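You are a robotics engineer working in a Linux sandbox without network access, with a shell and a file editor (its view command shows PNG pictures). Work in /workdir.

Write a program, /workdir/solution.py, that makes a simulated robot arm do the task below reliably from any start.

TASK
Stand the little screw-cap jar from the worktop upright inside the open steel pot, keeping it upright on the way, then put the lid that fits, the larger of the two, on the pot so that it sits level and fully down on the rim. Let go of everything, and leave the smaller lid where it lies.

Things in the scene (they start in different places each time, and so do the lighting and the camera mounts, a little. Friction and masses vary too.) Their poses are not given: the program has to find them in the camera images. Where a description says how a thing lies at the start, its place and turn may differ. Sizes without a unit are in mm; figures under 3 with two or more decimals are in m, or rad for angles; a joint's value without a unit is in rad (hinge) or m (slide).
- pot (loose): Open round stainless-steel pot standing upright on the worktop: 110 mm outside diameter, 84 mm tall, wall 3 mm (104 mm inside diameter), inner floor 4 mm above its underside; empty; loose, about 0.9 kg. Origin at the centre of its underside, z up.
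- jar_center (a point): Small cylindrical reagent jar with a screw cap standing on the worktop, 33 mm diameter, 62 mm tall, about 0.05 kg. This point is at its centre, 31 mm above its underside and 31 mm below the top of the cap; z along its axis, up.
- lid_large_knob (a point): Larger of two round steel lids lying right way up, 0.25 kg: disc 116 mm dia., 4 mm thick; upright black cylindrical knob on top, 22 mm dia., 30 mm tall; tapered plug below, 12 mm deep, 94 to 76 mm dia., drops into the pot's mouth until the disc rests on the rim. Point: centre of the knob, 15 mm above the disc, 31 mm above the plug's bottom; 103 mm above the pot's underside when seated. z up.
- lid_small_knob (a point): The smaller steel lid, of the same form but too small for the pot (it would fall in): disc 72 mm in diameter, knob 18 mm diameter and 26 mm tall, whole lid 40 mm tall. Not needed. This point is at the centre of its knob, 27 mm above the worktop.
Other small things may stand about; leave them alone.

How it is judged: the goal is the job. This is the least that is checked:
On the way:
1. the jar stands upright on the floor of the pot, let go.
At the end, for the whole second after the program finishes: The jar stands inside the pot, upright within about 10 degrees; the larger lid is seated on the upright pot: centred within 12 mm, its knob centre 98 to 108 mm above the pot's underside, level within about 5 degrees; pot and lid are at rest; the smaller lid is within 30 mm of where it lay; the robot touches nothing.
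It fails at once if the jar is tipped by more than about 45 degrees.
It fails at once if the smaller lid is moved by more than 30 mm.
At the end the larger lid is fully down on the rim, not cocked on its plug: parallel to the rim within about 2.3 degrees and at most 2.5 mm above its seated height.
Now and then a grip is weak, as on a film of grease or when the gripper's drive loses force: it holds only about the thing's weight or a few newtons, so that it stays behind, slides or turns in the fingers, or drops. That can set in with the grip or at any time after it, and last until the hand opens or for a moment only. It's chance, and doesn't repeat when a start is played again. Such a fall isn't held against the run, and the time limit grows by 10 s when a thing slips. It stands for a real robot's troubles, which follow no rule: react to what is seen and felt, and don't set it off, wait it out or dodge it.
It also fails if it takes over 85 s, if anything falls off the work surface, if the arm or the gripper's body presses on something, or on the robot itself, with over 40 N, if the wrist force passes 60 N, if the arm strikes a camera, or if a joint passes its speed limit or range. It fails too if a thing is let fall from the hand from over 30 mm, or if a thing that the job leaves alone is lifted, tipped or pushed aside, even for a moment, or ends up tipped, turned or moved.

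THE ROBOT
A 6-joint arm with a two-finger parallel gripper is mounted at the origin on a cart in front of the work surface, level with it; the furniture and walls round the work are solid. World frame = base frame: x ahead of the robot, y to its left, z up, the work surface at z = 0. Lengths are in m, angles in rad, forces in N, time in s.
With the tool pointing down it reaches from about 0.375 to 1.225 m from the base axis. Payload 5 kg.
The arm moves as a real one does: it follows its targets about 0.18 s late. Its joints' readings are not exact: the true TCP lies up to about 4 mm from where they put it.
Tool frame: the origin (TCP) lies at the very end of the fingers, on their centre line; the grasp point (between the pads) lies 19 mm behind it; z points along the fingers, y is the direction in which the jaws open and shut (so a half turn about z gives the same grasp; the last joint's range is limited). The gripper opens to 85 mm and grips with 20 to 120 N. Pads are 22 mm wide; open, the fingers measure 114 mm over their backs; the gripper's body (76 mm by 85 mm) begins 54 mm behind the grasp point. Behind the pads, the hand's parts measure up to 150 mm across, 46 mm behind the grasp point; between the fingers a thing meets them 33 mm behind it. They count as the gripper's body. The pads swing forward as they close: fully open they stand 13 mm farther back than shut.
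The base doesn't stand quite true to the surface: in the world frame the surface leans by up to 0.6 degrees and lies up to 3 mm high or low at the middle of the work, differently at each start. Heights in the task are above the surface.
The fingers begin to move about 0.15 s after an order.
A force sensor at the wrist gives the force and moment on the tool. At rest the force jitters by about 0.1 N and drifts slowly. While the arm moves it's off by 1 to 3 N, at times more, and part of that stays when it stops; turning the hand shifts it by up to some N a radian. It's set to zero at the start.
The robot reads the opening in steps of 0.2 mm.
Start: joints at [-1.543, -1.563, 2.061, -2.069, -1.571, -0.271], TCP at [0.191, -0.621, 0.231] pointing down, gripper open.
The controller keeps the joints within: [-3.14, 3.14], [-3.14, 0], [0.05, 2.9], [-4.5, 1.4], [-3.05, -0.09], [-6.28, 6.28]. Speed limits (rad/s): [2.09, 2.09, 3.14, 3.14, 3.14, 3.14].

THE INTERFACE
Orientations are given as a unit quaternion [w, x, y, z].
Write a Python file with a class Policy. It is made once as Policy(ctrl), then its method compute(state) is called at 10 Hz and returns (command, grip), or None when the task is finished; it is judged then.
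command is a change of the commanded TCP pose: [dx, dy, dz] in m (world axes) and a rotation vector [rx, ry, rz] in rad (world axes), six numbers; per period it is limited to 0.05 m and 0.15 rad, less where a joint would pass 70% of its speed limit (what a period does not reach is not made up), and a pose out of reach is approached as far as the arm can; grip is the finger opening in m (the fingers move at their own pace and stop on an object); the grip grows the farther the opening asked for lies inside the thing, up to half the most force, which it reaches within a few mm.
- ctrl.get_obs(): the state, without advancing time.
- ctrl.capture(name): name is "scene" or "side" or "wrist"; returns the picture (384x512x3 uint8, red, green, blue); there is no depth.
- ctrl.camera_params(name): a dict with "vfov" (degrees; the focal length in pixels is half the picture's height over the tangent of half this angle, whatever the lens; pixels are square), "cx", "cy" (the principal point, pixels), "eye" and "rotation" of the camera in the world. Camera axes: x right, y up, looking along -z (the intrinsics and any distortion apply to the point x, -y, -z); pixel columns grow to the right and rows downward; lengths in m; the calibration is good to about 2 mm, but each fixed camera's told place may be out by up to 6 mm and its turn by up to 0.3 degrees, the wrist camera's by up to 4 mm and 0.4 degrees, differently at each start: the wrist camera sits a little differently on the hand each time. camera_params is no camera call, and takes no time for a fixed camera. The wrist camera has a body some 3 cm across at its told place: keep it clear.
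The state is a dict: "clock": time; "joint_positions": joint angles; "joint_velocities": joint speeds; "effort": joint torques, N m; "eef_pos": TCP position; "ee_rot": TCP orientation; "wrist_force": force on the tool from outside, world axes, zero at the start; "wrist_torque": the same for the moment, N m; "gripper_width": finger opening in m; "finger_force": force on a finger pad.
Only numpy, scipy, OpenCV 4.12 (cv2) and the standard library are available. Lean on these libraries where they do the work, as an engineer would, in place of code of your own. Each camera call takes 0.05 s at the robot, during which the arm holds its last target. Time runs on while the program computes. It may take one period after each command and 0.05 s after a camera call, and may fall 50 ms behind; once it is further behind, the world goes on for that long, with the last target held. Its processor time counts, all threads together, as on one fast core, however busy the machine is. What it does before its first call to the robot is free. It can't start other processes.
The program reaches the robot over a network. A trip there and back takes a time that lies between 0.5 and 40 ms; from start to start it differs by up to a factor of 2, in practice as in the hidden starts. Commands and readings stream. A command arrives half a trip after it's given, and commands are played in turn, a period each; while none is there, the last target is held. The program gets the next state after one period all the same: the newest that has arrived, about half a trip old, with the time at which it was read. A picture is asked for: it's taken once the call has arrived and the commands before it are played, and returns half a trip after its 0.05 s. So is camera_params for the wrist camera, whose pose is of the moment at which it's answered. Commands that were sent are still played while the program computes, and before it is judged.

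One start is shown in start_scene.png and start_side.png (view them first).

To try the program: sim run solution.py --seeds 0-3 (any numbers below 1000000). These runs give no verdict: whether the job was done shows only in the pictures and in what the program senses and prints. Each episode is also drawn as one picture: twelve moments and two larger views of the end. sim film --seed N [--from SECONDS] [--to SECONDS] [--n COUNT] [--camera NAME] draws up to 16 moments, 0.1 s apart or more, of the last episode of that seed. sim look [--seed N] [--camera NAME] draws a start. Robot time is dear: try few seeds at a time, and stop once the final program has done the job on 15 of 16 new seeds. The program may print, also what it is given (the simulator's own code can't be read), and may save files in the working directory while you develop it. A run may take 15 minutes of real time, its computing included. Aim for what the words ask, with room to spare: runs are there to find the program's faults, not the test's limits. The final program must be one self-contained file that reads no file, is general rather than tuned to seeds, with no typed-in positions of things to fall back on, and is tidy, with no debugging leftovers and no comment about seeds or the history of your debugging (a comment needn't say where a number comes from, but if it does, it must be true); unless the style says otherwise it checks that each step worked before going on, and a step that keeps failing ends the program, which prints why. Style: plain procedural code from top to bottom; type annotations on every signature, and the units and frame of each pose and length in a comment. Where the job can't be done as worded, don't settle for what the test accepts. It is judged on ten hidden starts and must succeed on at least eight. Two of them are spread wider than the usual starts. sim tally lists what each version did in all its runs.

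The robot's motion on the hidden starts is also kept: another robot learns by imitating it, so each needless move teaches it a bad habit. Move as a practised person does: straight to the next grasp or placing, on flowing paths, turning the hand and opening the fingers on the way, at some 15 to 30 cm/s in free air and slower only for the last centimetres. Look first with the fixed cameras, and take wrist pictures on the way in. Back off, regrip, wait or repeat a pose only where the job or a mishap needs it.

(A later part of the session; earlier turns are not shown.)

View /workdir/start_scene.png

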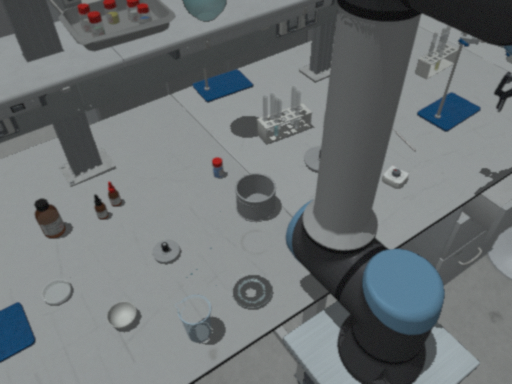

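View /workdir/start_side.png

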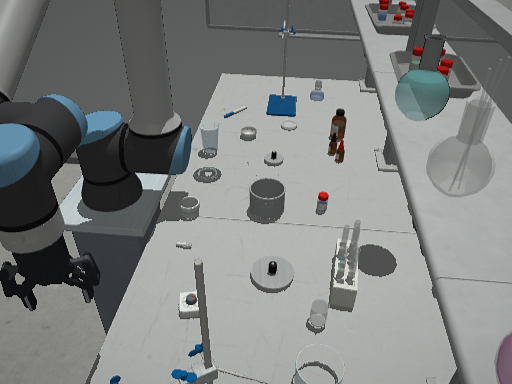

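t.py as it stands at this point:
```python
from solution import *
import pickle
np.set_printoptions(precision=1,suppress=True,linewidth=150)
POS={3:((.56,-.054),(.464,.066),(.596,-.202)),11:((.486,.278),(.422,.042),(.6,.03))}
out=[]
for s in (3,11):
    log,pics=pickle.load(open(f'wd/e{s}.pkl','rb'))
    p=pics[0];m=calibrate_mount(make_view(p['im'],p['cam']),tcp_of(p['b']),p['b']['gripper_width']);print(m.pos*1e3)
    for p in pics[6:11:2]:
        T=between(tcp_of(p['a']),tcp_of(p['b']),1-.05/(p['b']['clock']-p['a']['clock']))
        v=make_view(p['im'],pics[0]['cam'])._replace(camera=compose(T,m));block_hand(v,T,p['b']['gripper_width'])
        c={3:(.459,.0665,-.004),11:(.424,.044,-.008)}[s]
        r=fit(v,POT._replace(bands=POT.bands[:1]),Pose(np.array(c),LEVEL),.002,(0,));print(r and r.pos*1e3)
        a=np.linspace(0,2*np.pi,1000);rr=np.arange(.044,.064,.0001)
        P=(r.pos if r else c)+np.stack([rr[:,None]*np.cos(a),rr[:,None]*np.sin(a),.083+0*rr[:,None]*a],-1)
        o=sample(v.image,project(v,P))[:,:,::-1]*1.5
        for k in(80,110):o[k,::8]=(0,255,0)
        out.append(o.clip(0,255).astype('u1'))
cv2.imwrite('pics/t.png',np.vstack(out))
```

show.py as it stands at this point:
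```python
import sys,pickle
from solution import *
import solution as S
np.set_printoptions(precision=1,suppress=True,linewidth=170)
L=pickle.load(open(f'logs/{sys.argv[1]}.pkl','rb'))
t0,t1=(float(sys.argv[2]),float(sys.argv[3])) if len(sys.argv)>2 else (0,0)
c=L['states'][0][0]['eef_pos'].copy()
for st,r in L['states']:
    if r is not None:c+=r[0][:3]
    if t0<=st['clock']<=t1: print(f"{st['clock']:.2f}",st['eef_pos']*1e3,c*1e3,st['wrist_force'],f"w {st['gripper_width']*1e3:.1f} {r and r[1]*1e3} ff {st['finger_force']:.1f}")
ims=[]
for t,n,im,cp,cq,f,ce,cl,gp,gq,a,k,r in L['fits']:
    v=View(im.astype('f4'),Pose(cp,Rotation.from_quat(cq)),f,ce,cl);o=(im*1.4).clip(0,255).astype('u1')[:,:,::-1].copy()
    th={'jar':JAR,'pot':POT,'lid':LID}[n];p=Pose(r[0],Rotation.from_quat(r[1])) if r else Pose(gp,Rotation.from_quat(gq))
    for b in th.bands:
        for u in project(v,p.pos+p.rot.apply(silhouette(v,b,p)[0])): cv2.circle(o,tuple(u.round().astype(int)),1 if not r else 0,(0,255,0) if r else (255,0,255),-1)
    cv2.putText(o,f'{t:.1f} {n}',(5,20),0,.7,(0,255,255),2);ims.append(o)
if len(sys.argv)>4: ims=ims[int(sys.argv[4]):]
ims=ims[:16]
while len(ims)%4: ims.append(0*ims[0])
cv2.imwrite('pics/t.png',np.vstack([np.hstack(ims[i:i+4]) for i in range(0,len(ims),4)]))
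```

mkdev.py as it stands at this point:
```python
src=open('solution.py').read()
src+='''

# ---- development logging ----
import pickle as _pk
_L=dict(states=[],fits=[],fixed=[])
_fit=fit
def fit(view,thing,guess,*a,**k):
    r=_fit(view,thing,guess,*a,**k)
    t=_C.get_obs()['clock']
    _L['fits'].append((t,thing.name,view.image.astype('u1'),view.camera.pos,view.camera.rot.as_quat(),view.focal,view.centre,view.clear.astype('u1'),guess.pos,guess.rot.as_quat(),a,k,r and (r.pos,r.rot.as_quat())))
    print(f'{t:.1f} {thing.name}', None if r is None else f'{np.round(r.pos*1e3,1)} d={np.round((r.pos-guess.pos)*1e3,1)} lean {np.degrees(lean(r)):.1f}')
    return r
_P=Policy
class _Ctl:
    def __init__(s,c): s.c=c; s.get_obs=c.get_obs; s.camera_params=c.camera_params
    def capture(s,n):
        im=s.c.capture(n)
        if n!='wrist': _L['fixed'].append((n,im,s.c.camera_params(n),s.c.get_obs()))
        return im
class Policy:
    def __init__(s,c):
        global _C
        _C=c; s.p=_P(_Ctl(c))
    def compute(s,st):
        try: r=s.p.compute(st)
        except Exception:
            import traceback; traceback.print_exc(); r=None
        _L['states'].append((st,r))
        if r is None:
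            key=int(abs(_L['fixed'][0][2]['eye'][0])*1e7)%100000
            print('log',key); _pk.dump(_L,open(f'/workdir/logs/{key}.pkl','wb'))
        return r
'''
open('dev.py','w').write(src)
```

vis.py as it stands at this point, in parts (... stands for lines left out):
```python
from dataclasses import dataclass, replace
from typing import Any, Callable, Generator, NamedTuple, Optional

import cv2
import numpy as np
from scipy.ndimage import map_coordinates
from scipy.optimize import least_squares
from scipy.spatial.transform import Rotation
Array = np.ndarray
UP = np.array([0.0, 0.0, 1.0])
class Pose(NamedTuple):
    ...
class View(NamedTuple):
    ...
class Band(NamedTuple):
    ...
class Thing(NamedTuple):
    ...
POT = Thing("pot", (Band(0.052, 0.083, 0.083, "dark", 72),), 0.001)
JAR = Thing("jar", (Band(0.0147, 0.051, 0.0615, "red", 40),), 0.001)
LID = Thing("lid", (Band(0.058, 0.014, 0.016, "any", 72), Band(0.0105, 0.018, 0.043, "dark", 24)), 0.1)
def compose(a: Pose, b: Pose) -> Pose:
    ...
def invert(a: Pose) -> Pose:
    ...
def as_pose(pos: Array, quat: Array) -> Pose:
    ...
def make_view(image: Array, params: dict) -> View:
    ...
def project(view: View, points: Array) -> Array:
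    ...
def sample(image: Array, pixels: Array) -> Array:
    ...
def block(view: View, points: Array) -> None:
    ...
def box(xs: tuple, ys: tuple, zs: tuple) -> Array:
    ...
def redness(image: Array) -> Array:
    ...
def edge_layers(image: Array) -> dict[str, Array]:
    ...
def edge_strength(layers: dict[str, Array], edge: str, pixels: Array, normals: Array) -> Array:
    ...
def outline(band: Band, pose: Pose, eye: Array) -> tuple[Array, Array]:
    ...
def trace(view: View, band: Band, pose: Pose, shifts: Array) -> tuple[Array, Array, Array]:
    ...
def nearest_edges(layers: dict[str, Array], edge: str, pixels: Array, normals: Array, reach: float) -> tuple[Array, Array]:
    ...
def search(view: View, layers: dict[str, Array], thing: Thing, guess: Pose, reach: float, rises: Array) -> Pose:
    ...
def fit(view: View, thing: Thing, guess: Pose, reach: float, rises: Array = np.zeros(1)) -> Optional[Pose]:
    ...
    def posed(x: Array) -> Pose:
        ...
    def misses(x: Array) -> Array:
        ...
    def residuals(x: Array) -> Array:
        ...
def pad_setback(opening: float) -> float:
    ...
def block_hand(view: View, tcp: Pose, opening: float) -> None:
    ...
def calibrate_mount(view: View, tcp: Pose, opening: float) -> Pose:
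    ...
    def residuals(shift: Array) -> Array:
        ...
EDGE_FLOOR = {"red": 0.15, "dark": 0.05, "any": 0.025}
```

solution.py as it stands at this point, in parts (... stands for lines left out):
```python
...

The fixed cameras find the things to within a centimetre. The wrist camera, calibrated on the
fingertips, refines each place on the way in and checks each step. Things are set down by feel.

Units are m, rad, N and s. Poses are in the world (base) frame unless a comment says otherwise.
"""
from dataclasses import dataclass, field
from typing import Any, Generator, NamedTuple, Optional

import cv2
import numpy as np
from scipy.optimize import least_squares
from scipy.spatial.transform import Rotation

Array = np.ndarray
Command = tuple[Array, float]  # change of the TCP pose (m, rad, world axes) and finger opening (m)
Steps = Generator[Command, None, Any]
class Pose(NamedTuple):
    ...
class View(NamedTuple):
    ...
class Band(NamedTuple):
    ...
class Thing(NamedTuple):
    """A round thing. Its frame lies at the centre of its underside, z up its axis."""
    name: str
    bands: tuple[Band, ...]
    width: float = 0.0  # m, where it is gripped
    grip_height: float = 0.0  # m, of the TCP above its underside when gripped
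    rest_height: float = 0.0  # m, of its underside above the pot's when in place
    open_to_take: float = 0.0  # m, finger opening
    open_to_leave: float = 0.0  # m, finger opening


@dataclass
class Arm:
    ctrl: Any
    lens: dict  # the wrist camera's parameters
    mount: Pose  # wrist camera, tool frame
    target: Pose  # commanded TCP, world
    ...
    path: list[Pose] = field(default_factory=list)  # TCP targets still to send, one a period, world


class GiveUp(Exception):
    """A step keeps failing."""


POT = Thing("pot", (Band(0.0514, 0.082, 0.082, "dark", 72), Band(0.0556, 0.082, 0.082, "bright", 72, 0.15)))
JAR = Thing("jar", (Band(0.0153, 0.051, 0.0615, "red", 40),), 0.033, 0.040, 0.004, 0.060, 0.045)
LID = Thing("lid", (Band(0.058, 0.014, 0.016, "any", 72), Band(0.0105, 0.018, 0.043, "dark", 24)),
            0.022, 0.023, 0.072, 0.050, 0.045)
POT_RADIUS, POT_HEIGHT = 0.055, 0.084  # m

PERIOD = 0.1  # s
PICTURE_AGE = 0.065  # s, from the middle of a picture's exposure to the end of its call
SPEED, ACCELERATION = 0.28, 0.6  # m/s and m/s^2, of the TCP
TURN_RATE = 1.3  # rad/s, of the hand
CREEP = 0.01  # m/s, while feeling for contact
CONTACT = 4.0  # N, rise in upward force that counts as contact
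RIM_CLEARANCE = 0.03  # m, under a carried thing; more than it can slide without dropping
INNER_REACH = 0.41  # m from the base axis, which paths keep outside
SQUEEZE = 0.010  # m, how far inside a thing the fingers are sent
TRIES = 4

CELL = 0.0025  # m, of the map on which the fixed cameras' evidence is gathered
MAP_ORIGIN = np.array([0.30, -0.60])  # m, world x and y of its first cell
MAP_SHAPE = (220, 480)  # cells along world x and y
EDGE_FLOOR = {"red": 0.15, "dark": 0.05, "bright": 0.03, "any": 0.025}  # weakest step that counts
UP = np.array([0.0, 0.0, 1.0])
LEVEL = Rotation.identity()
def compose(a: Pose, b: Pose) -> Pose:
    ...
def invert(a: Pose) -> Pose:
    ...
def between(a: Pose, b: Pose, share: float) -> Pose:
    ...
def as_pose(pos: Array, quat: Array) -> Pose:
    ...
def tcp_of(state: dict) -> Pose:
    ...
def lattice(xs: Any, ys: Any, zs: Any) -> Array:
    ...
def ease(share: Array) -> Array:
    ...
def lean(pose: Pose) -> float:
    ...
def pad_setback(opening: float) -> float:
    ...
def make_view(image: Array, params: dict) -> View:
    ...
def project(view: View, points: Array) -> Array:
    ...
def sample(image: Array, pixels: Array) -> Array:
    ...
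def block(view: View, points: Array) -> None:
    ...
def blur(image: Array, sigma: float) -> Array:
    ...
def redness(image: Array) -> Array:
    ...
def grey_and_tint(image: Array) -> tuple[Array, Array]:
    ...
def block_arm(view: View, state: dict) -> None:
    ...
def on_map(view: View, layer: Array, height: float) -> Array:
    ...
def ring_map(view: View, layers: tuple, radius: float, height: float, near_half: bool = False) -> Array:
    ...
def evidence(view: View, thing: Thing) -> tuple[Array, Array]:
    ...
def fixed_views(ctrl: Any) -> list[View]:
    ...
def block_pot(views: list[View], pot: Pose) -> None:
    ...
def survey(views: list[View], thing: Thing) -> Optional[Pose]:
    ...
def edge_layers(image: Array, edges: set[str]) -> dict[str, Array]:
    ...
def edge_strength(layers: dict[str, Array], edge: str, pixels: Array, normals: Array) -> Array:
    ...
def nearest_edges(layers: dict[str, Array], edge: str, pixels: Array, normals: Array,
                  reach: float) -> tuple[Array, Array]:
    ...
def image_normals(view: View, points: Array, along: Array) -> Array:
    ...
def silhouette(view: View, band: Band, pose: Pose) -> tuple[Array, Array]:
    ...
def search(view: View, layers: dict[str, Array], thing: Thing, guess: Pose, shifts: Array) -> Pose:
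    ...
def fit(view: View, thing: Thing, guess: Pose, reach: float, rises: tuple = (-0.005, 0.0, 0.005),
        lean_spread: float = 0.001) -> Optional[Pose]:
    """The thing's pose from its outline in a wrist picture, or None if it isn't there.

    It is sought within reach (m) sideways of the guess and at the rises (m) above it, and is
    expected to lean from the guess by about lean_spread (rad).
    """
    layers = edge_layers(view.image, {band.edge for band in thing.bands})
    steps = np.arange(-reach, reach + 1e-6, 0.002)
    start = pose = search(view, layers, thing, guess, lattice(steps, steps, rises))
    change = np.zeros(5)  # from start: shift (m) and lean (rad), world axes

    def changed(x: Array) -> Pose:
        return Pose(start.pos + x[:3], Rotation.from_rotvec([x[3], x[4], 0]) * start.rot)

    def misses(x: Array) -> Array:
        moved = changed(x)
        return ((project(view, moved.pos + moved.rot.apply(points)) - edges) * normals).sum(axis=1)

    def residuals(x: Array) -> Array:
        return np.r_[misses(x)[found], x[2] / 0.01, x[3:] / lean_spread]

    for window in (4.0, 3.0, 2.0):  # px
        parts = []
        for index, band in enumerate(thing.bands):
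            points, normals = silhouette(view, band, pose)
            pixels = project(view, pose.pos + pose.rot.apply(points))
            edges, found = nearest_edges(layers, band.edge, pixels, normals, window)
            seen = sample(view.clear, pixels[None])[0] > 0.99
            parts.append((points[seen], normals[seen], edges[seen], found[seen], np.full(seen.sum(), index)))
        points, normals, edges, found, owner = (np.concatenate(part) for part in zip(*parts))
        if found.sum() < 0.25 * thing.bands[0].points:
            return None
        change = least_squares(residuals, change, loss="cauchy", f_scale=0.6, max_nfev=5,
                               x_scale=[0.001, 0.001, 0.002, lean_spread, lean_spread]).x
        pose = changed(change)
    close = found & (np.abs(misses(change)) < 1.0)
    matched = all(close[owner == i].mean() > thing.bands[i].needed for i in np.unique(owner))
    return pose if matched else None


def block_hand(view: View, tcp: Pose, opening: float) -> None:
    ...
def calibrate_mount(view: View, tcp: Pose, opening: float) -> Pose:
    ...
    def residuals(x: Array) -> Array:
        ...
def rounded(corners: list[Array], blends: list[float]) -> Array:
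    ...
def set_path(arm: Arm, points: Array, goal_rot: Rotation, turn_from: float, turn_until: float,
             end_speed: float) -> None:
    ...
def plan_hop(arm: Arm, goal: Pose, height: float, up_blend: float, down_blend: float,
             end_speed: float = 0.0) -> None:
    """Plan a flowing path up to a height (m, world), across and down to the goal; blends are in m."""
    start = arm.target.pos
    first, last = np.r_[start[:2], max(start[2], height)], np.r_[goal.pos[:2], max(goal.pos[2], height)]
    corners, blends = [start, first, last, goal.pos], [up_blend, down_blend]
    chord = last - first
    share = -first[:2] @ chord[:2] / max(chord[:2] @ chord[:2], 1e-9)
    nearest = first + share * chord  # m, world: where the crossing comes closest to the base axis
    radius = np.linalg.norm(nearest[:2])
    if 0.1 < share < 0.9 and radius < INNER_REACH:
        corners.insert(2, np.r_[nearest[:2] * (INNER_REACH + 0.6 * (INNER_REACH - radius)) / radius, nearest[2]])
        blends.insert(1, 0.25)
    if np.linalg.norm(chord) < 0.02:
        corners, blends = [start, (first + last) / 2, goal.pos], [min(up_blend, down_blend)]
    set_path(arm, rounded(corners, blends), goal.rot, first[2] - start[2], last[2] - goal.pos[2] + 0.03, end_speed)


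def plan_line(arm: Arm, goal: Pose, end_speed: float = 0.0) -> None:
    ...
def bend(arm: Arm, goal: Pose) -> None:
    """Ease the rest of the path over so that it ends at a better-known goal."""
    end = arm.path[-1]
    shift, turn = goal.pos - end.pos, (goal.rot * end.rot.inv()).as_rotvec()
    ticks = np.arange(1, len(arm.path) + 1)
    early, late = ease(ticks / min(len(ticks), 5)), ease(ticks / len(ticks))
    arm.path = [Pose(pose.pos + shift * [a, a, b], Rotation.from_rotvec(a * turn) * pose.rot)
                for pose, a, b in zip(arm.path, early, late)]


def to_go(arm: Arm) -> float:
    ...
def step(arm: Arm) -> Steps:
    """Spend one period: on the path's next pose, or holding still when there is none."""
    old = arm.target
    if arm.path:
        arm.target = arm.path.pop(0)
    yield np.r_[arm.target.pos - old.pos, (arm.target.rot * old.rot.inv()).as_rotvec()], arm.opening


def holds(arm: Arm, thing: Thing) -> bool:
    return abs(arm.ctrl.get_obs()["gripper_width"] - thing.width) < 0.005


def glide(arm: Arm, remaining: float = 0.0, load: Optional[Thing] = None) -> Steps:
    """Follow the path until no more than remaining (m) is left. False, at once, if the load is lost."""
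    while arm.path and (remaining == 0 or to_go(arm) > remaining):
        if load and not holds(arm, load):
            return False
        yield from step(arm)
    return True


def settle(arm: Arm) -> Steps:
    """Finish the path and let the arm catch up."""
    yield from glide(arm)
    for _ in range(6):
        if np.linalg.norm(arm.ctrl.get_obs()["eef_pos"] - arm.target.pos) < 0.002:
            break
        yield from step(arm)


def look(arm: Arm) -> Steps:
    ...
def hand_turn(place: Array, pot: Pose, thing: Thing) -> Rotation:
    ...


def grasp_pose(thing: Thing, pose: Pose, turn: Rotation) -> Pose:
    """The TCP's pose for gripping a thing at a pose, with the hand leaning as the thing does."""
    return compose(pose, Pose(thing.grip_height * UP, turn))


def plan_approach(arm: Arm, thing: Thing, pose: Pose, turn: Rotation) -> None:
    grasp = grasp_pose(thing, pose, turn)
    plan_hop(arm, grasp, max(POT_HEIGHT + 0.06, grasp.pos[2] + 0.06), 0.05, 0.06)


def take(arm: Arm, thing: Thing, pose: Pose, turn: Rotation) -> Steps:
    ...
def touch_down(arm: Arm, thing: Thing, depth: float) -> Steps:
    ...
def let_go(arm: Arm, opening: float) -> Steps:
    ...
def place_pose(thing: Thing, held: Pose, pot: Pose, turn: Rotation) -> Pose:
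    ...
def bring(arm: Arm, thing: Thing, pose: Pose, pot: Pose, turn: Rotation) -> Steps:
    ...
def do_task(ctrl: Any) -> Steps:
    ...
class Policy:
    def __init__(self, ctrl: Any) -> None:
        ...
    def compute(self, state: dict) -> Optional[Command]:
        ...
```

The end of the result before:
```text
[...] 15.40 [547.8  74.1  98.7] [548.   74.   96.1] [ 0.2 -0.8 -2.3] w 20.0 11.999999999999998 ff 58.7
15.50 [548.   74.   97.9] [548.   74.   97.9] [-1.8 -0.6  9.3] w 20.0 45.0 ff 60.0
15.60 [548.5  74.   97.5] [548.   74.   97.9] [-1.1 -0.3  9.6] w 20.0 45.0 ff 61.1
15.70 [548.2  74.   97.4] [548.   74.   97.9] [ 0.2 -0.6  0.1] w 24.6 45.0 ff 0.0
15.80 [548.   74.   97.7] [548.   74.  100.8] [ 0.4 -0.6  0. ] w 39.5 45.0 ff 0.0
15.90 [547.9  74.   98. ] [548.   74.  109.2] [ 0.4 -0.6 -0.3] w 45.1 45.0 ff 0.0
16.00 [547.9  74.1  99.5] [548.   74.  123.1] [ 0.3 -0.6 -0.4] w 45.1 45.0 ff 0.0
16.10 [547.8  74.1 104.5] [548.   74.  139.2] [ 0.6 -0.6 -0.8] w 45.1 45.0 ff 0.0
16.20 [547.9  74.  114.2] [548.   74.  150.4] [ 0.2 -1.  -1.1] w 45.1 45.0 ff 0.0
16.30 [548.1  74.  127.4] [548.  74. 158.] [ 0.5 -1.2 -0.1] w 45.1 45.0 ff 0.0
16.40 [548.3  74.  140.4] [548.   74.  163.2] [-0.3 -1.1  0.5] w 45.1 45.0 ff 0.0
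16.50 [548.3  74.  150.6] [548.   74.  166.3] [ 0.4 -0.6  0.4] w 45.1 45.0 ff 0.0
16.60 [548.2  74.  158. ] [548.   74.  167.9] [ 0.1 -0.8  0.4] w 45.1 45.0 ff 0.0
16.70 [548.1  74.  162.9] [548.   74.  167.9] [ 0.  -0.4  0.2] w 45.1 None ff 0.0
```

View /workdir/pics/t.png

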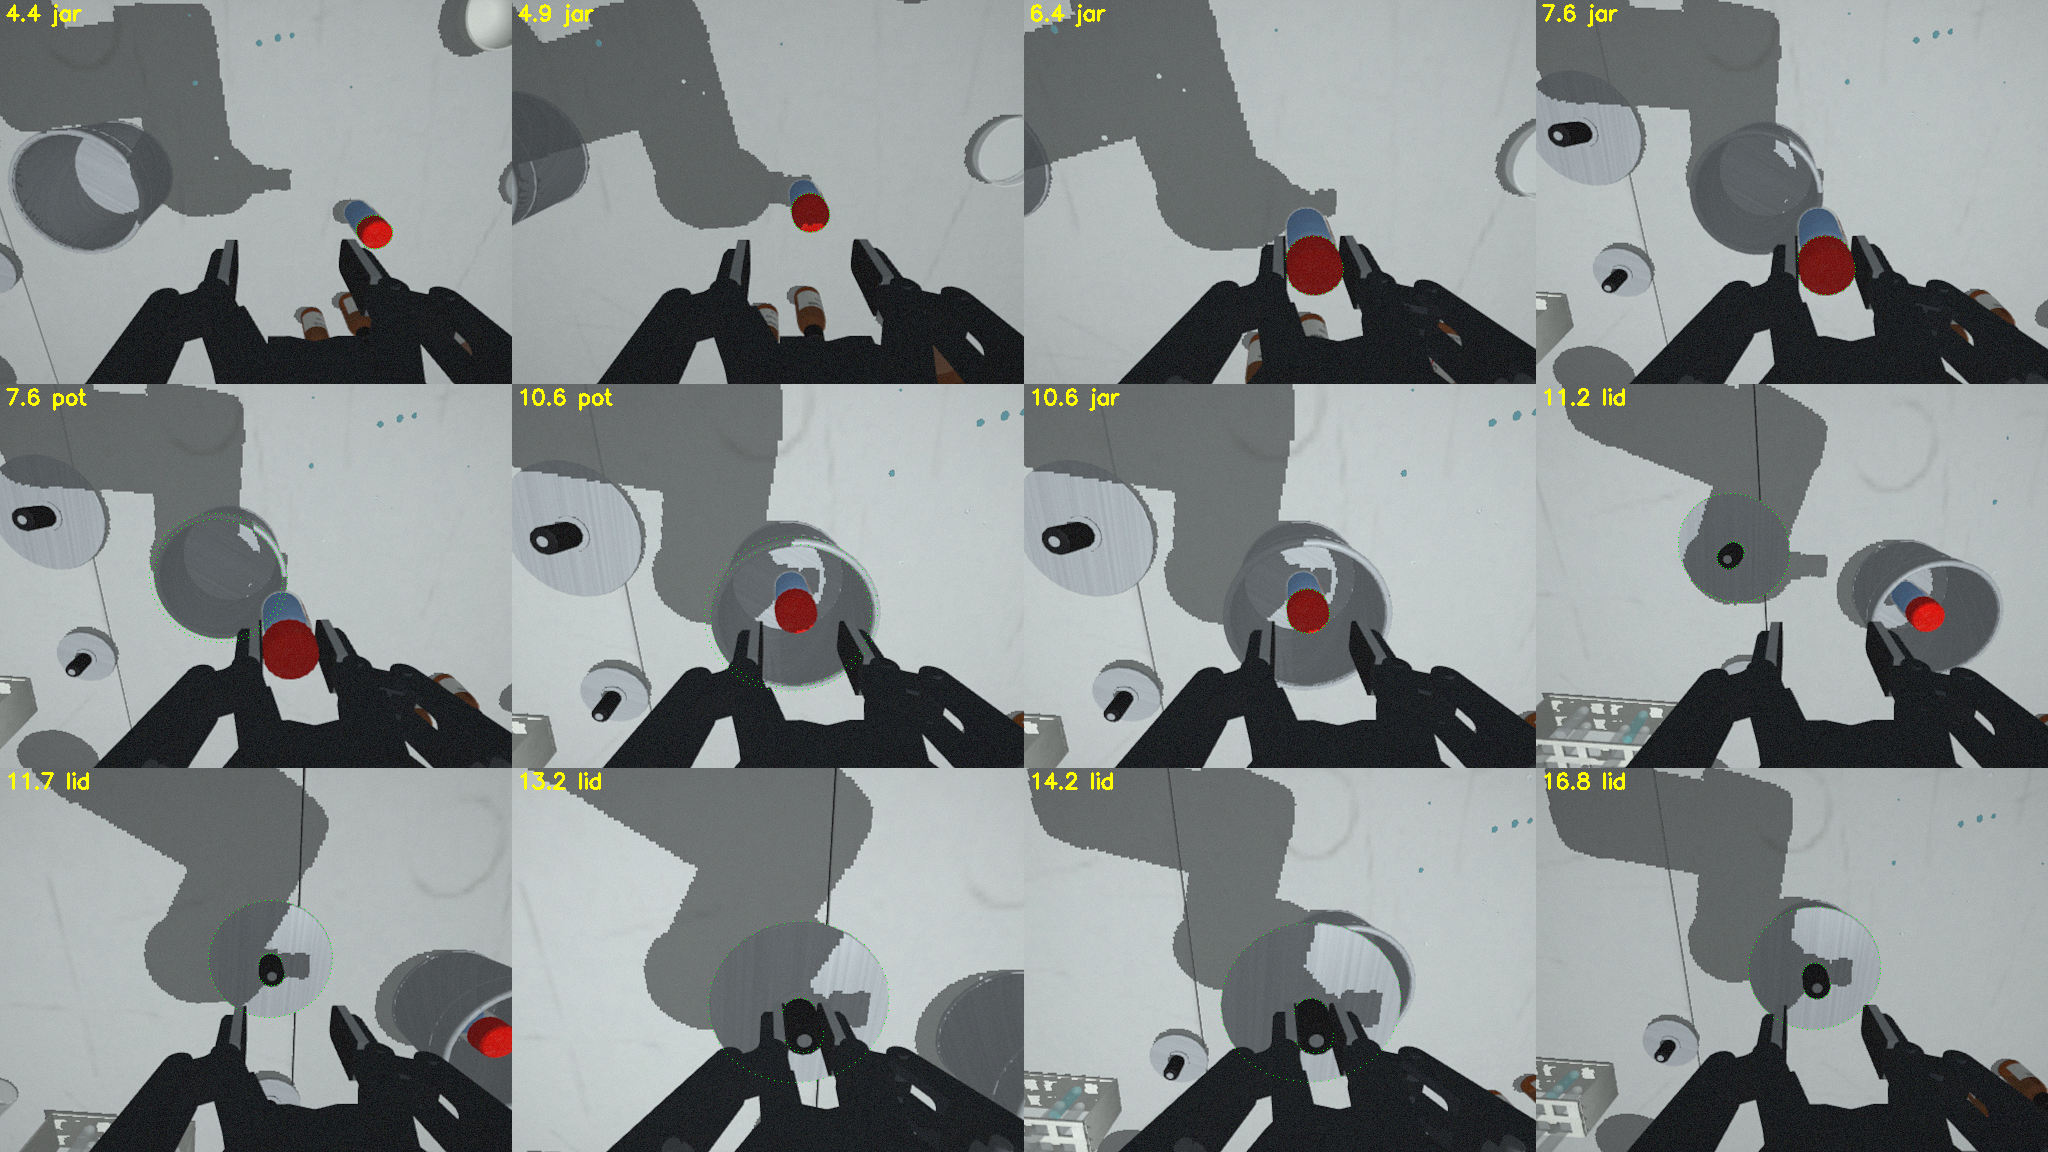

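```bash
cd /workdir; cat > t.py <<'E'
import pickle,cv2,numpy as np
ims=[]
for k in (2704,61406):
    L=pickle.load(open(f'logs/{k}.pkl','rb'))
    ims.append(np.hstack([cv2.resize((f[2][110:320,130:390,::-1]*1.7).clip(0,255).astype('u1'),None,fx=3,fy=3,interpolation=cv2.INTER_CUBIC) for f in L['fits'] if f[1]=='pot']))
cv2.imwrite('pics/t2.png',np.vstack(ims))
E
python3 t.py; python3 show.py 61406 4.4 15 | awk 'NR<14 || (NR>28 && NR<45) || NR>88'
```

View /workdir/pics/t2.png

```text
4.43 [642.9 167.1  95.3] [638.  167.6  59.7] [-0.2  0.5  0.2] w 59.9 60.0 ff 0.0
4.53 [641.3 167.7  82.5] [639.5 169.1  51. ] [-0.1  0.4  0.2] w 59.9 60.0 ff 0.0
4.63 [639.5 167.7  69.7] [641.3 171.   44.6] [ 0.1  0.2 -0.3] w 59.9 60.0 ff 0.0
4.73 [639.2 168.4  58.9] [642.8 172.6  40.3] [-0.4  0.2 -0. ] w 59.9 60.0 ff 0.0
4.83 [640.2 169.7  50.6] [643.5 173.2  38.2] [-0.5  0.3 -0.1] w 59.9 60.0 ff 0.0
4.93 [641.6 171.3  44.6] [643.5 173.2  38.2] [-0.6  0.3 -0.3] w 59.9 23.0 ff 0.0
5.03 [642.6 172.4  40.8] [643.5 173.2  38.2] [-0.4  0.3 -0.1] w 59.9 23.0 ff 0.0
5.13 [643.1 172.9  39.1] [643.5 173.2  38.2] [-0.1  0.5 -0.1] w 55.3 23.0 ff 0.0
5.23 [643.3 173.1  38.5] [643.5 173.2  38.2] [-0.4  0.6  0.1] w 40.6 23.0 ff 0.0
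5.33 [643.9 173.2  38.7] [643.5 173.2  41.2] [-0.2  0.5  2.8] w 31.1 23.0 ff 59.6
5.43 [643.8 173.2  38.7] [643.5 173.2  49.8] [0.2 0.4 1.5] w 31.1 23.0 ff 59.5
5.53 [643.4 173.2  39.9] [643.5 173.2  64.2] [-0.3  0.4 -0.7] w 31.1 23.0 ff 59.3
5.63 [643.2 173.2  44.9] [643.5 173.2  84.4] [-0.2  0.6 -1.2] w 31.1 23.0 ff 59.3
7.35 [512.3  65.5  65.6] [510.8  67.4  46.7] [-1.2 -0.1 -0.8] w 31.1 23.0 ff 59.3
7.45 [511.4  66.6  57. ] [510.8  67.4  44.6] [-0.4  0.4 -0.4] w 31.1 23.0 ff 59.3
7.55 [510.9  67.2  50.9] [510.8  67.4  43.6] [-0.7  0.  -0.7] w 31.1 23.0 ff 59.3
7.65 [510.7  67.4  47.1] [510.8  67.4  42.6] [-0.4 -0.  -0.5] w 31.1 23.0 ff 59.3
7.75 [510.7  67.4  44.9] [510.8  67.4  41.6] [-0.4 -0.1 -0. ] w 31.1 23.0 ff 59.3
7.85 [510.9  67.4  43.6] [510.8  67.4  43.6] [-2.8  1.  14.8] w 31.1 45.0 ff 60.8
7.95 [512.   67.2  43.5] [510.8  67.4  43.6] [-3.9  0.9 25.8] w 31.1 45.0 ff 62.0
8.05 [511.4  67.3  43.3] [510.8  67.4  43.6] [-1.   0.6 -0.1] w 35.7 45.0 ff 0.0
8.15 [510.8  67.4  43.4] [510.8  67.4  46.6] [-0.5  0.3  0.3] w 44.8 45.0 ff 0.0
8.25 [510.7  67.4  43.6] [510.8  67.4  55.1] [-0.5  0.3 -0.2] w 45.1 45.0 ff 0.0
8.35 [510.7  67.4  45.2] [510.8  67.4  69.4] [-0.7  0.2 -0.6] w 45.1 45.0 ff 0.0
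8.45 [510.6  67.4  50.3] [510.8  67.4  89.5] [-0.1  0.4 -1.1] w 45.1 45.0 ff 0.0
8.55 [510.7  67.4  60.4] [510.   69.4 112.4] [-0.7  0.6 -0.8] w 45.1 45.0 ff 0.0
8.65 [510.8  67.5  75.8] [507.  77. 129.] [-0.7  0.2 -0.8] w 45.1 45.0 ff 0.0
8.75 [510.7  68.5  95.4] [501.9  90.  139.3] [ 0.1 -0.4  0.2] w 45.1 45.0 ff 0.0
8.91 [508.5  74.9 121.3] [494.3 109.4 143.9] [-0.7 -0.8 -0.1] w 45.1 50.0 ff 0.0
13.66 [505.2  65.1  93.4] [505.4  65.1  90.6] [-0.3  0.3 -2.2] w 20.0 11.999999999999998 ff 58.7
13.76 [505.2  65.1  92.3] [505.4  65.1  89.6] [-0.5  0.4 -2.2] w 20.0 11.999999999999998 ff 58.7
13.86 [505.8  65.   91.8] [505.4  65.1  91.8] [-4.2  1.3 17. ] w 20.0 45.0 ff 60.6
13.96 [506.6  64.8  91.7] [505.4  65.1  91.8] [-6.2  1.6 26.9] w 20.0 45.0 ff 61.8
14.06 [506.   64.9  91.5] [505.4  65.1  91.8] [-0.6  0.4 -0.2] w 24.9 45.0 ff 0.0
14.16 [505.4  65.1  91.5] [505.4  65.1  94.7] [-0.5  0.4  0.3] w 39.5 45.0 ff 0.0
14.26 [505.4  65.1  91.8] [505.4  65.1 103. ] [-0.5  0.1 -0.1] w 45.1 45.0 ff 0.0
14.36 [505.3  65.1  93.4] [505.4  65.1 117. ] [-0.8  0.2 -0.5] w 45.1 45.0 ff 0.0
14.46 [505.3  65.1  98.3] [505.4  65.1 133.1] [-0.7  0.8 -1.2] w 45.1 45.0 ff 0.0
14.56 [505.3  65.1 108.1] [505.4  65.1 144.3] [-0.6  0.8 -0.9] w 45.1 45.0 ff 0.0
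14.66 [505.5  65.  121.3] [505.4  65.1 151.9] [-0.1  0.2  0.1] w 45.1 45.0 ff 0.0
14.76 [505.7  65.  134.3] [505.4  65.1 157.1] [-0.1  0.5  0.3] w 45.1 45.0 ff 0.0
14.86 [505.7  65.  144.5] [505.4  65.1 160.2] [-0.4  0.2  0.9] w 45.1 45.0 ff 0.0
14.96 [505.6  65.  151.9] [505.4  65.1 161.8] [-0.6 -0.1  0.1] w 45.1 45.0 ff 0.0
```

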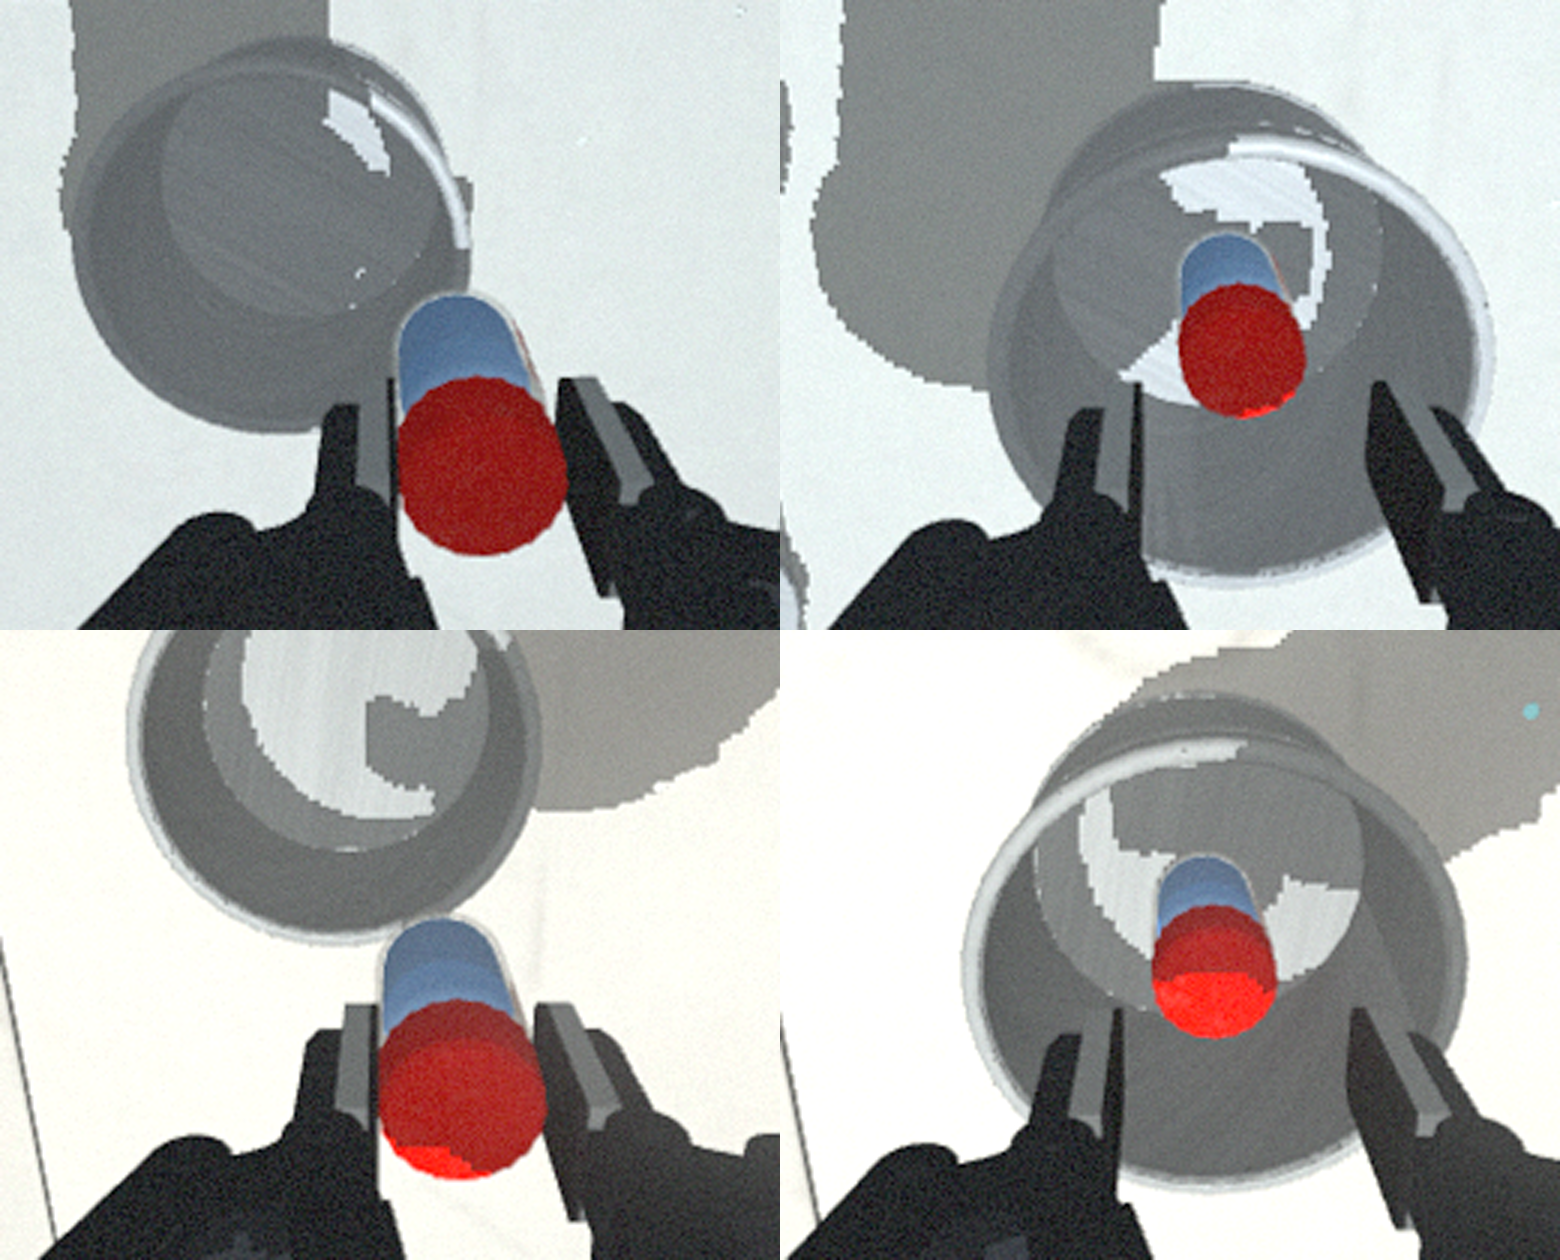

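```bash
cd /workdir; python3 - <<'E'
s=open('solution.py').read()
s=s.replace('''POT = Thing("pot", (Band(0.0514, 0.082, 0.082, "dark", 72), Band(0.0556, 0.082, 0.082, "bright", 72, 0.15)))''',
'''POT = Thing("pot", (Band(0.0556, 0.002, 0.082, "any", 72, 0.4), Band(0.0514, 0.082, 0.082, "dark", 72, 0.25),
                    Band(0.0515, 0.004, 0.004, "bright", 48, 0.0)))''')
s=s.replace("mean() > thing.bands[i].needed","mean() >= thing.bands[i].needed")
s=s.replace("PICTURE_AGE = 0.065","PICTURE_AGE = 0.06")
s=s.replace('''CREEP = 0.01  # m/s, while feeling for contact
CONTACT = 4.0 ''','''CREEP = 0.01  # m/s, while feeling for contact
STANDOFF = 0.004  # m: contact is felt for from this far above its expected height to as far below
CONTACT = 2.5 ''')
s=s.replace('''TRIES = 4''','''FIRM = 30.0  # N, least finger force of a sound grip
TRIES = 4''')
s=s.replace('''    if np.linalg.norm(chord) < 0.02:
        corners, blends = [start, (first + last) / 2, goal.pos], [min(up_blend, down_blend)]
''','')
s=s.replace('''    """Ease the rest of the path over so that it ends at a better-known goal."""
    end = arm.path[-1]''','''    """Ease the rest of the path over so that it ends at a better-known goal."""
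    arm.path = arm.path or [arm.target]
    end = arm.path[-1]''')
a=s.index('def holds(');b=s.index('def settle(')
s=s[:a]+'''def holds(arm: Arm, thing: Thing) -> bool:
    return abs(arm.ctrl.get_obs()["gripper_width"] - thing.width) < 0.005


def firm(arm: Arm) -> bool:
    return arm.ctrl.get_obs()["finger_force"] > FIRM


def glide(arm: Arm, remaining: float = 0.0, carry_on: Callable[[], bool] = lambda: True) -> Steps:
    """Follow the path until no more than remaining (m) is left. False as soon as carry_on says no."""
    while carry_on():
        if not arm.path or 0 < to_go(arm) <= remaining:
            return True
        yield from step(arm)
    return False


'''+s[b:]
s=s.replace("from typing import Any, Generator","from typing import Any, Callable, Generator")
a=s.index('def plan_approach(');b=s.index('class Policy')
s=s[:a]+'''def plan_approach(arm: Arm, thing: Thing, pose: Pose, pot: Pose) -> None:
    """Plan the way to gripping a thing at a pose: straight down if the hand is over it already."""
    grasp = grasp_pose(thing, pose, hand_turn(pose.pos, pot, thing))
    offset = arm.target.pos - grasp.pos  # m, world axes
    if np.linalg.norm(offset[:2]) < 0.01 and (grasp.rot * arm.target.rot.inv()).magnitude() < 0.3:
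        plan_line(arm, grasp)
    else:
        plan_hop(arm, grasp, max(POT_HEIGHT, grasp.pos[2]) + 0.06, 0.05, 0.06)


def plan_rise(arm: Arm, height: float) -> None:
    """Plan a path straight up to at least a height (m, world)."""
    plan_line(arm, Pose(np.r_[arm.target.pos[:2], max(height, arm.target.pos[2])], arm.target.rot))


def let_go(arm: Arm, opening: float) -> Steps:
    """Open the fingers to an opening (m), and wait until they are well on their way."""
    width = arm.ctrl.get_obs()["gripper_width"]
    arm.opening = opening
    for _ in range(15):
        yield from step(arm)
        if arm.ctrl.get_obs()["gripper_width"] > min(width + 0.003, opening - 0.002):
            return
    raise GiveUp("the fingers don't open")


def grip(arm: Arm, thing: Thing) -> Steps:
    """Close on a thing, taking a fresh hold if the grip feels weak. True once it is firm."""
    for _ in range(TRIES):
        arm.opening = thing.width - SQUEEZE
        widths = []  # m
        for _ in range(15):
            yield from step(arm)
            if holds(arm, thing) and firm(arm):
                return True
            widths.append(arm.ctrl.get_obs()["gripper_width"])
            if len(widths) > 4 and widths[-3] - widths[-1] < 0.0005:
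                break
        if not holds(arm, thing):
            break
        print(f"The grip on the {thing.name} feels weak.")
        yield from let_go(arm, thing.open_to_leave)
    print(f"No hold on the {thing.name}.")
    return False


def take(arm: Arm, thing: Thing, pose: Pose) -> Steps:
    """Fly the planned approach, correcting it by sight, and grip. Returns the thing's pose, or None."""
    arm.opening = thing.open_to_take
    turn = pose.rot.inv() * arm.path[-1].rot
    seen = False
    for remaining in (0.125, 0.06) if to_go(arm) > 0.125 else (0.06,):  # m of path
        yield from glide(arm, remaining)
        view, _ = yield from look(arm)
        found = fit(view, thing, pose, 0.01 if seen else 0.024)
        if found:
            pose, seen = found, True
            bend(arm, grasp_pose(thing, pose, turn))
    if not seen:
        print(f"The {thing.name} isn't where it was expected.")
        return None
    yield from glide(arm)
    return pose if (yield from grip(arm, thing)) else None


def set_down(arm: Arm, thing: Thing) -> Steps:
    """Finish a path that ends STANDOFF above contact, creep on until the thing is borne, and let go."""
    end = arm.path[-1] if arm.path else arm.target
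    depths = np.arange(1, round(2 * STANDOFF / (CREEP * PERIOD)) + 1) * CREEP * PERIOD  # m
    arm.path += [Pose(end.pos - depth * UP, end.rot) for depth in depths]
    forces = []  # N, upward
    while arm.path:
        state = arm.ctrl.get_obs()
        forces.append(state["wrist_force"][2])
        height = state["eef_pos"][2]  # m, world
        if forces[-1] > np.median(forces[-5:]) + (CONTACT if height < end.pos[2] + 0.004 else 3 * CONTACT):
            arm.path = [Pose(np.r_[arm.target.pos[:2], height + 0.001], arm.target.rot)]
            break
        yield from step(arm)
    yield from let_go(arm, thing.open_to_leave)


def place_pose(thing: Thing, held: Pose, pot: Pose, turn: Rotation) -> Pose:
    """The TCP's pose that has a thing, held at a pose in the tool frame, upright just above its place."""
    righting = Rotation.align_vectors([UP], [(turn * held.rot).apply(UP)])[0]
    rot = righting * turn if righting.magnitude() > 0.05 else turn
    return Pose(pot.pos + (thing.rest_height + STANDOFF) * UP - rot.apply(held.pos), rot)


def see_held(view: View, tcp: Pose, thing: Thing, held: Pose) -> Optional[Pose]:
    """The pose, in the tool frame, of a thing last known there at held, which may have slid since."""
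    found = fit(view, thing, compose(tcp, held), 0.006, tuple(np.arange(-0.021, 0.007, 0.003)), thing.lean_spread)
    return found and compose(invert(tcp), found)


def see_pot(view: View, pot: Pose, level: float) -> Optional[Pose]:
    """The pot's pose; its height is taken halfway to the worktop's level (m, world) as seen elsewhere."""
    found = fit(view, POT, Pose(np.r_[pot.pos[:2], level], LEVEL), 0.02)
    return found and Pose(np.r_[found.pos[:2], (found.pos[2] + level) / 2], LEVEL)


def bring(arm: Arm, thing: Thing, pose: Pose, pot: Pose) -> Steps:
    """Carry the gripped thing from its pose to the pot and let go. Returns (success, the pot's pose)."""
    grasp = arm.target
    turn = pose.rot.inv() * grasp.rot
    held = compose(invert(grasp), pose)  # tool frame
    if thing is JAR:
        pot = Pose(np.r_[pot.pos[:2], min(pose.pos[2], 0.01)], LEVEL)
    goal = place_pose(thing, held, pot, turn)
    height = max(pot.pos[2] + POT_HEIGHT, pose.pos[2]) + RIM_CLEARANCE + thing.grip_height  # m, world
    plan_hop(arm, goal, height, 0.055, 0.06 if thing is JAR else 0.025, CREEP)
    lift = min(0.05, height - grasp.pos[2] - 0.01)  # m of path

    if not (yield from glide(arm, to_go(arm) - lift, lambda: holds(arm, thing) and firm(arm))):
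        print(f"The grip on the {thing.name} gave way while lifting.")
        if holds(arm, thing):
            yield from put_back(arm, thing, grasp, held)
        return False, pot

    if (yield from glide(arm, height - goal.pos[2], lambda: holds(arm, thing))):
        view, tcp = yield from look(arm)
        held = see_held(view, tcp, thing, held) or held
        if thing is JAR:
            pot = see_pot(view, pot, pot.pos[2]) or pot
        bend(arm, place_pose(thing, held, pot, turn))
    if not (yield from glide(arm, 0.02, lambda: holds(arm, thing))):
        print(f"The {thing.name} slipped out of the fingers.")
        return False, pot
    yield from set_down(arm, thing)
    return True, pot


def put_back(arm: Arm, thing: Thing, grasp: Pose, held: Pose) -> Steps:
    """Set a thing that is barely lifted down where it was gripped, with the TCP at grasp."""
    plan_line(arm, Pose(grasp.pos + STANDOFF * UP, grasp.rot), CREEP)
    view, tcp = yield from look(arm)
    slide = (see_held(view, tcp, thing, held) or held).pos[2] - held.pos[2]  # m, along the fingers
    bend(arm, Pose(grasp.pos + (STANDOFF + max(slide, 0)) * UP, grasp.rot))
    if (yield from glide(arm, 0.02, lambda: holds(arm, thing))):
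        yield from set_down(arm, thing)


def look_around(view: View, thing: Thing, near: Array, pot: Pose) -> Optional[Pose]:
    """A thing's pose on the worktop near a place (m, world), or in or on the pot."""
    found = fit(view, thing, Pose(np.r_[near[:2], pot.pos[2]], LEVEL), 0.07, (0.0,), thing.lean_spread)
    if not found and thing is LID and np.linalg.norm(near[:2] - pot.pos[:2]) < 0.15:
        on_pot = Pose(pot.pos + LID.rest_height * UP, LEVEL)
        found = fit(view, LID, on_pot, 0.05, (0.0, 0.006, 0.012), LID.lean_spread)
    return found


def find_again(arm: Arm, thing: Thing, pot: Pose) -> Steps:
    """After a mishap: open the hand and find the thing, first under it, then with the fixed cameras."""
    arm.path = []
    near = arm.ctrl.get_obs()["eef_pos"]  # m, world
    yield from let_go(arm, thing.open_to_leave)
    for height in (0.0, 0.19):  # m, world
        if height > arm.target.pos[2]:
            plan_rise(arm, height)
        yield from settle(arm)
        view, _ = yield from look(arm)
        found = look_around(view, thing, near, pot)
        if found:
            return found if lean(found) > 0.05 else Pose(found.pos, LEVEL)
    views = fixed_views(arm.ctrl)
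    block_pot(views, pot)
    found = survey(views, thing)
    if not found:
        raise GiveUp(f"the {thing.name} can't be found standing upright")
    return found


def in_place(thing: Thing, pose: Pose, pot: Pose) -> bool:
    """Whether the jar stands on the pot's floor, or the lid lies flat on its rim."""
    offset = pose.pos - pot.pos - thing.rest_height * UP  # m, world axes
    if thing is JAR:
        return np.linalg.norm(offset[:2]) < 0.04 and abs(offset[2]) < 0.015
    return np.linalg.norm(offset[:2]) < 0.007 and offset[2] < 0.006 and lean(pose) < np.radians(2.5)


def put_in_place(arm: Arm, thing: Thing, pose: Pose, pot: Pose, then: Optional[Pose]) -> Steps:
    """Bring a thing from its pose to its place, and check it on leaving. Returns the pot's pose.

    The hand leaves for the lid at the pose given as then, or straight up if there is none.
    """
    for _ in range(TRIES):
        if not arm.path:
            plan_approach(arm, thing, pose, pot)
        gripped = yield from take(arm, thing, pose)
        placed = False
        if gripped:
            placed, pot = yield from bring(arm, thing, gripped, pot)
        if placed:
            if then:
                plan_approach(arm, LID, then, pot)
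                yield from glide(arm, to_go(arm) - 0.07)
            else:
                plan_rise(arm, arm.target.pos[2] + 0.06)
                yield from glide(arm)
            view, _ = yield from look(arm)
            if thing is JAR:
                pot = see_pot(view, pot, pot.pos[2]) or pot
            found = fit(view, thing, Pose(pot.pos + thing.rest_height * UP, LEVEL), 0.02, lean_spread=thing.lean_spread)
            if found and in_place(thing, found, pot):
                return pot
            print(f"The {thing.name} isn't properly in place.")
        pose = yield from find_again(arm, thing, pot)
        if in_place(thing, pose, pot):
            plan_rise(arm, arm.target.pos[2] if then else pose.pos[2] + 0.08)
            yield from glide(arm)
            return pot
    raise GiveUp(f"the {thing.name} isn't in place after {TRIES} tries")


def find_all(ctrl: Any) -> tuple[Pose, Pose, Pose]:
    """The poses of the pot, the jar and the larger lid, from the fixed cameras."""
    for _ in range(TRIES):
        views = fixed_views(ctrl)
        pot = survey(views, POT)
        if pot:
            block_pot(views, pot)
            jar, lid = survey(views, JAR), survey(views, LID)
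            if jar and lid:
                return pot, jar, lid
    raise GiveUp("the fixed cameras don't show the pot, the jar and the larger lid")


def do_task(ctrl: Any) -> Steps:
    state = ctrl.get_obs()
    lens = ctrl.camera_params("wrist")
    mount = calibrate_mount(make_view(ctrl.capture("wrist"), lens), tcp_of(state), state["gripper_width"])
    arm = Arm(ctrl, lens, mount, tcp_of(state), state["gripper_width"])
    pot, jar, lid = find_all(ctrl)
    pot = yield from put_in_place(arm, JAR, jar, pot, lid)
    yield from put_in_place(arm, LID, lid, pot, None)
    print("Done: the jar stands in the pot and the lid is seated.")


'''+s[b:]
s=s.replace('''    open_to_leave: float = 0.0  # m, finger opening
''','''    open_to_leave: float = 0.0  # m, finger opening
    lean_spread: float = 0.001  # rad, how far it may be expected to lean where a picture can tell
''').replace("0.022, 0.023, 0.072, 0.050, 0.045)","0.022, 0.023, 0.072, 0.050, 0.045, 0.1)")
open('solution.py','w').write(s)
E
cat > refit.py <<'E'
import sys,pickle,glob,os
from solution import *
np.set_printoptions(precision=1,suppress=True,linewidth=170)
def load(name,files=None):
  for fn in files or sorted(glob.glob('logs/*.pkl'),key=os.path.getmtime):
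    L=pickle.load(open(fn,'rb'))
    for t,n,im,cp,cq,f,ce,cl,gp,gq,a,k,r in L['fits']:
        if n==name: yield fn,t,View(im.astype('f4'),Pose(cp,Rotation.from_quat(cq)),f,ce,cl.astype('f4')),Pose(gp,Rotation.from_quat(gq)),a,k,r
if __name__=='__main__':
  th={'jar':JAR,'pot':POT,'lid':LID}[sys.argv[1]]
  for fn,t,v,g,a,k,r in load(th.name):
    n=fit(v,th,g,*a,**k);print(fn,round(t,1),r and r[0]*1e3,n and n.pos*1e3,n and np.degrees(n.rot.as_rotvec()))
E
python3 refit.py pot; python3 surv.py 2>&1 | grep -E '^(3|11) pot'; python3 mkdev.py;  sim run dev.py --seeds 2-5
```

```text
logs/61406.pkl 6.8 [508.3  66.7  -0.1] [507.7  66.8   0.4] [-0.   0.4  0. ]
logs/61406.pkl 8.9 [505.3  65.   -3. ] [504.6  64.8  -3.7] [-0.   0.4  0. ]
logs/2704.pkl 7.6 [549.7  80.   11.3] None None
logs/2704.pkl 10.6 [548.1  74.2   5. ] [549.8  77.6   2. ] [0. 0. 0.]
3 pot [460.2  63.4   1.8] 0.044
3 pot [460.3  63.9   1.2] 0.047
3 pot [460.2  64.1   0.8] 0.046
3 pot [460.3  64.5   0.3] 0.046
3 pot [460.   64.7   0.4] 0.046
11 pot [423.9  50.   -2.4] 0.042
11 pot [424.4  46.8  -7. ] 0.044
11 pot None 0.044
11 pot [423.4  49.1  -5.3] 0.042
11 pot [422.8  48.4  -4.7] 0.046
seed 2: ran (16.51 s, 0.69 s of it while the program computed)
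  peaks (forces smoothed over 0.04 s; joint_speed as a share of its limit): {'wrist_N': 31.56, 'joint_speed': 0.54}
  printed:
    3.6 jar [557.1 -58.8  -3. ] d=[-2.9 -6.3 -3. ] lean 0.0
    4.0 jar [556.8 -59.2  -2.5] d=[-0.3 -0.4  0.6] lean 0.0
    6.2 jar [495.1  22.7 112.1] d=[-2.6 -0.9  2.7] lean 0.0
    6.2 pot [ 4.599e+02  6.490e+01 -3.000e-01] d=[-5.1 -2.6  2.2] lean 0.0
    8.3 pot [4.601e+02 6.440e+01 2.000e-01] d=[ 0.2 -0.5  1.6] lean 0.4
    8.3 jar [462.2  65.1   5.6] d=[2.2 0.7 2.2] lean 0.0
    9.5 lid [ 596.7 -208.5   -6. ] d=[-0.8 -6.  -6. ] lean 0.0
    9.8 lid [ 596.7 -208.    -6.9] d=[ 0.   0.4 -0.8] lean 0.0
    12.8 lid [475.2  35.6 114.5] d=[0.  0.4 1.8] lean 0.9
    15.2 lid [460.6  64.3  67.9] d=[ 0.6 -0.1 -3.5] lean 0.8
    Done: the jar stands in the pot and the lid is seated.
    log 68407
seed 3: ran (15.61 s, 0.89 s of it while the program computed)
  peaks (forces smoothed over 0.04 s; joint_speed as a share of its limit): {'wrist_N': 29.37, 'joint_speed': 0.52}
  printed:
    3.2 jar [ 497.  -352.8   -0.9] d=[-10.5   9.7  -0.9] lean 0.0
    3.6 jar [ 499.3 -351.5   -3.5] d=[ 2.2  1.3 -2.7] lean 0.0
    6.5 jar [463.5 -95.5 108.3] d=[-1.6 -0.6  0.5] lean 0.0
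    6.5 pot [449.7 -37.2  -3.9] d=[-7.8  7.8 -0.4] lean 0.0
    8.5 pot None
    8.5 jar [451.4 -37.5   1.6] d=[ 1.7 -0.4  1.3] lean 0.0
    9.2 lid [553.6  57.6  -5.3] d=[-8.9  5.1 -5.3] lean 0.0
    9.6 lid [554.1  57.3  -5. ] d=[ 0.4 -0.3  0.3] lean 0.0
    11.9 lid [473.3 -16.8 109.5] d=[0.5 0.  0.1] lean 1.0
    14.3 lid [450.5 -37.6  65.1] d=[ 0.8 -0.4 -3.2] lean 0.7
    Done: the jar stands in the pot and the lid is seated.
    log 53254
seed 4: ran (17.22 s, 0.51 s of it while the program computed)
  peaks (forces smoothed over 0.04 s; joint_speed as a share of its limit): {'wrist_N': 21.09, 'joint_speed': 0.49}
  printed:
    3.9 jar [690.1 -29.2   0.8] d=[-7.4  0.8  0.8] lean 0.0
    4.2 jar [ 6.917e+02 -2.910e+01  6.000e-01] d=[ 1.6  0.  -0.3] lean 0.0
    6.9 jar [487.8 -61.4 114.1] d=[-2.  -0.7  1.6] lean 0.0
    6.9 pot [437.7 -63.6   3.3] d=[-2.3  3.9  2.8] lean 0.0
    9.0 pot [437.1 -62.8   2.3] d=[-0.7  0.8  0.4] lean 0.0
    9.0 jar [440.3 -63.7   5.8] d=[ 3.2 -0.9 -0.3] lean 0.0
    10.2 lid [533.3 256.2  -1.2] d=[-4.2 -3.8 -1.2] lean 0.0
    10.6 lid [534.3 257.9  -0.9] d=[1.  1.7 0.3] lean 0.0
    13.7 lid [447.7 -30.5 116.3] d=[ 0.1 -0.5  0.6] lean 1.5
    15.9 lid [437.7 -62.8  72. ] d=[ 0.6  0.  -2.2] lean 1.4
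    Done: the jar stands in the pot and the lid is seated.
    log 31617
seed 5: ran (17.39 s, 0.89 s of it while the program computed)
  peaks (forces smoothed over 0.04 s; joint_speed as a share of its limit): {'wrist_N': 34.12, 'joint_speed': 0.48}
  printed:
    4.5 jar [568.3 152.6   1. ] d=[-6.7 -2.4  1. ] lean 0.0
    4.9 jar [569.6 153.2   0.6] d=[ 1.3  0.6 -0.3] lean 0.0
    7.5 jar [559.8 -26.1 112.6] d=[-1.4 -0.7 -0.1] lean 0.0
    7.5 pot [554.6 -74.3   0. ] d=[-2.9  5.7 -0.6] lean 0.0
    9.9 pot [554.4 -76.5  -1.6] d=[-0.2 -2.3 -1.9] lean 0.5
    9.9 jar [557.2 -74.7   2.3] d=[ 2.8  1.8 -1.1] lean 0.0
    10.8 lid [ 571.7 -282.8   -9.2] d=[ 1.7  4.7 -9.2] lean 0.0
    11.2 lid [ 571.7 -282.2   -8.5] d=[-0.1  0.6  0.6] lean 0.0
    13.7 lid [ 556.9 -111.9  115.4] d=[-0.8  0.3  2.7] lean 1.6
    16.1 lid [554.2 -76.6  67. ] d=[-0.2 -0.1 -4.4] lean 1.2
    Done: the jar stands in the pot and the lid is seated.
    log 33576
seed 2 drawn, picture: /workdir/pics/film_23_2.png
seed 3 drawn, picture: /workdir/pics/film_23_3.png
seed 4 drawn, picture: /workdir/pics/film_23_4.png
seed 5 drawn, picture: /workdir/pics/film_23_5.png
4 run
```

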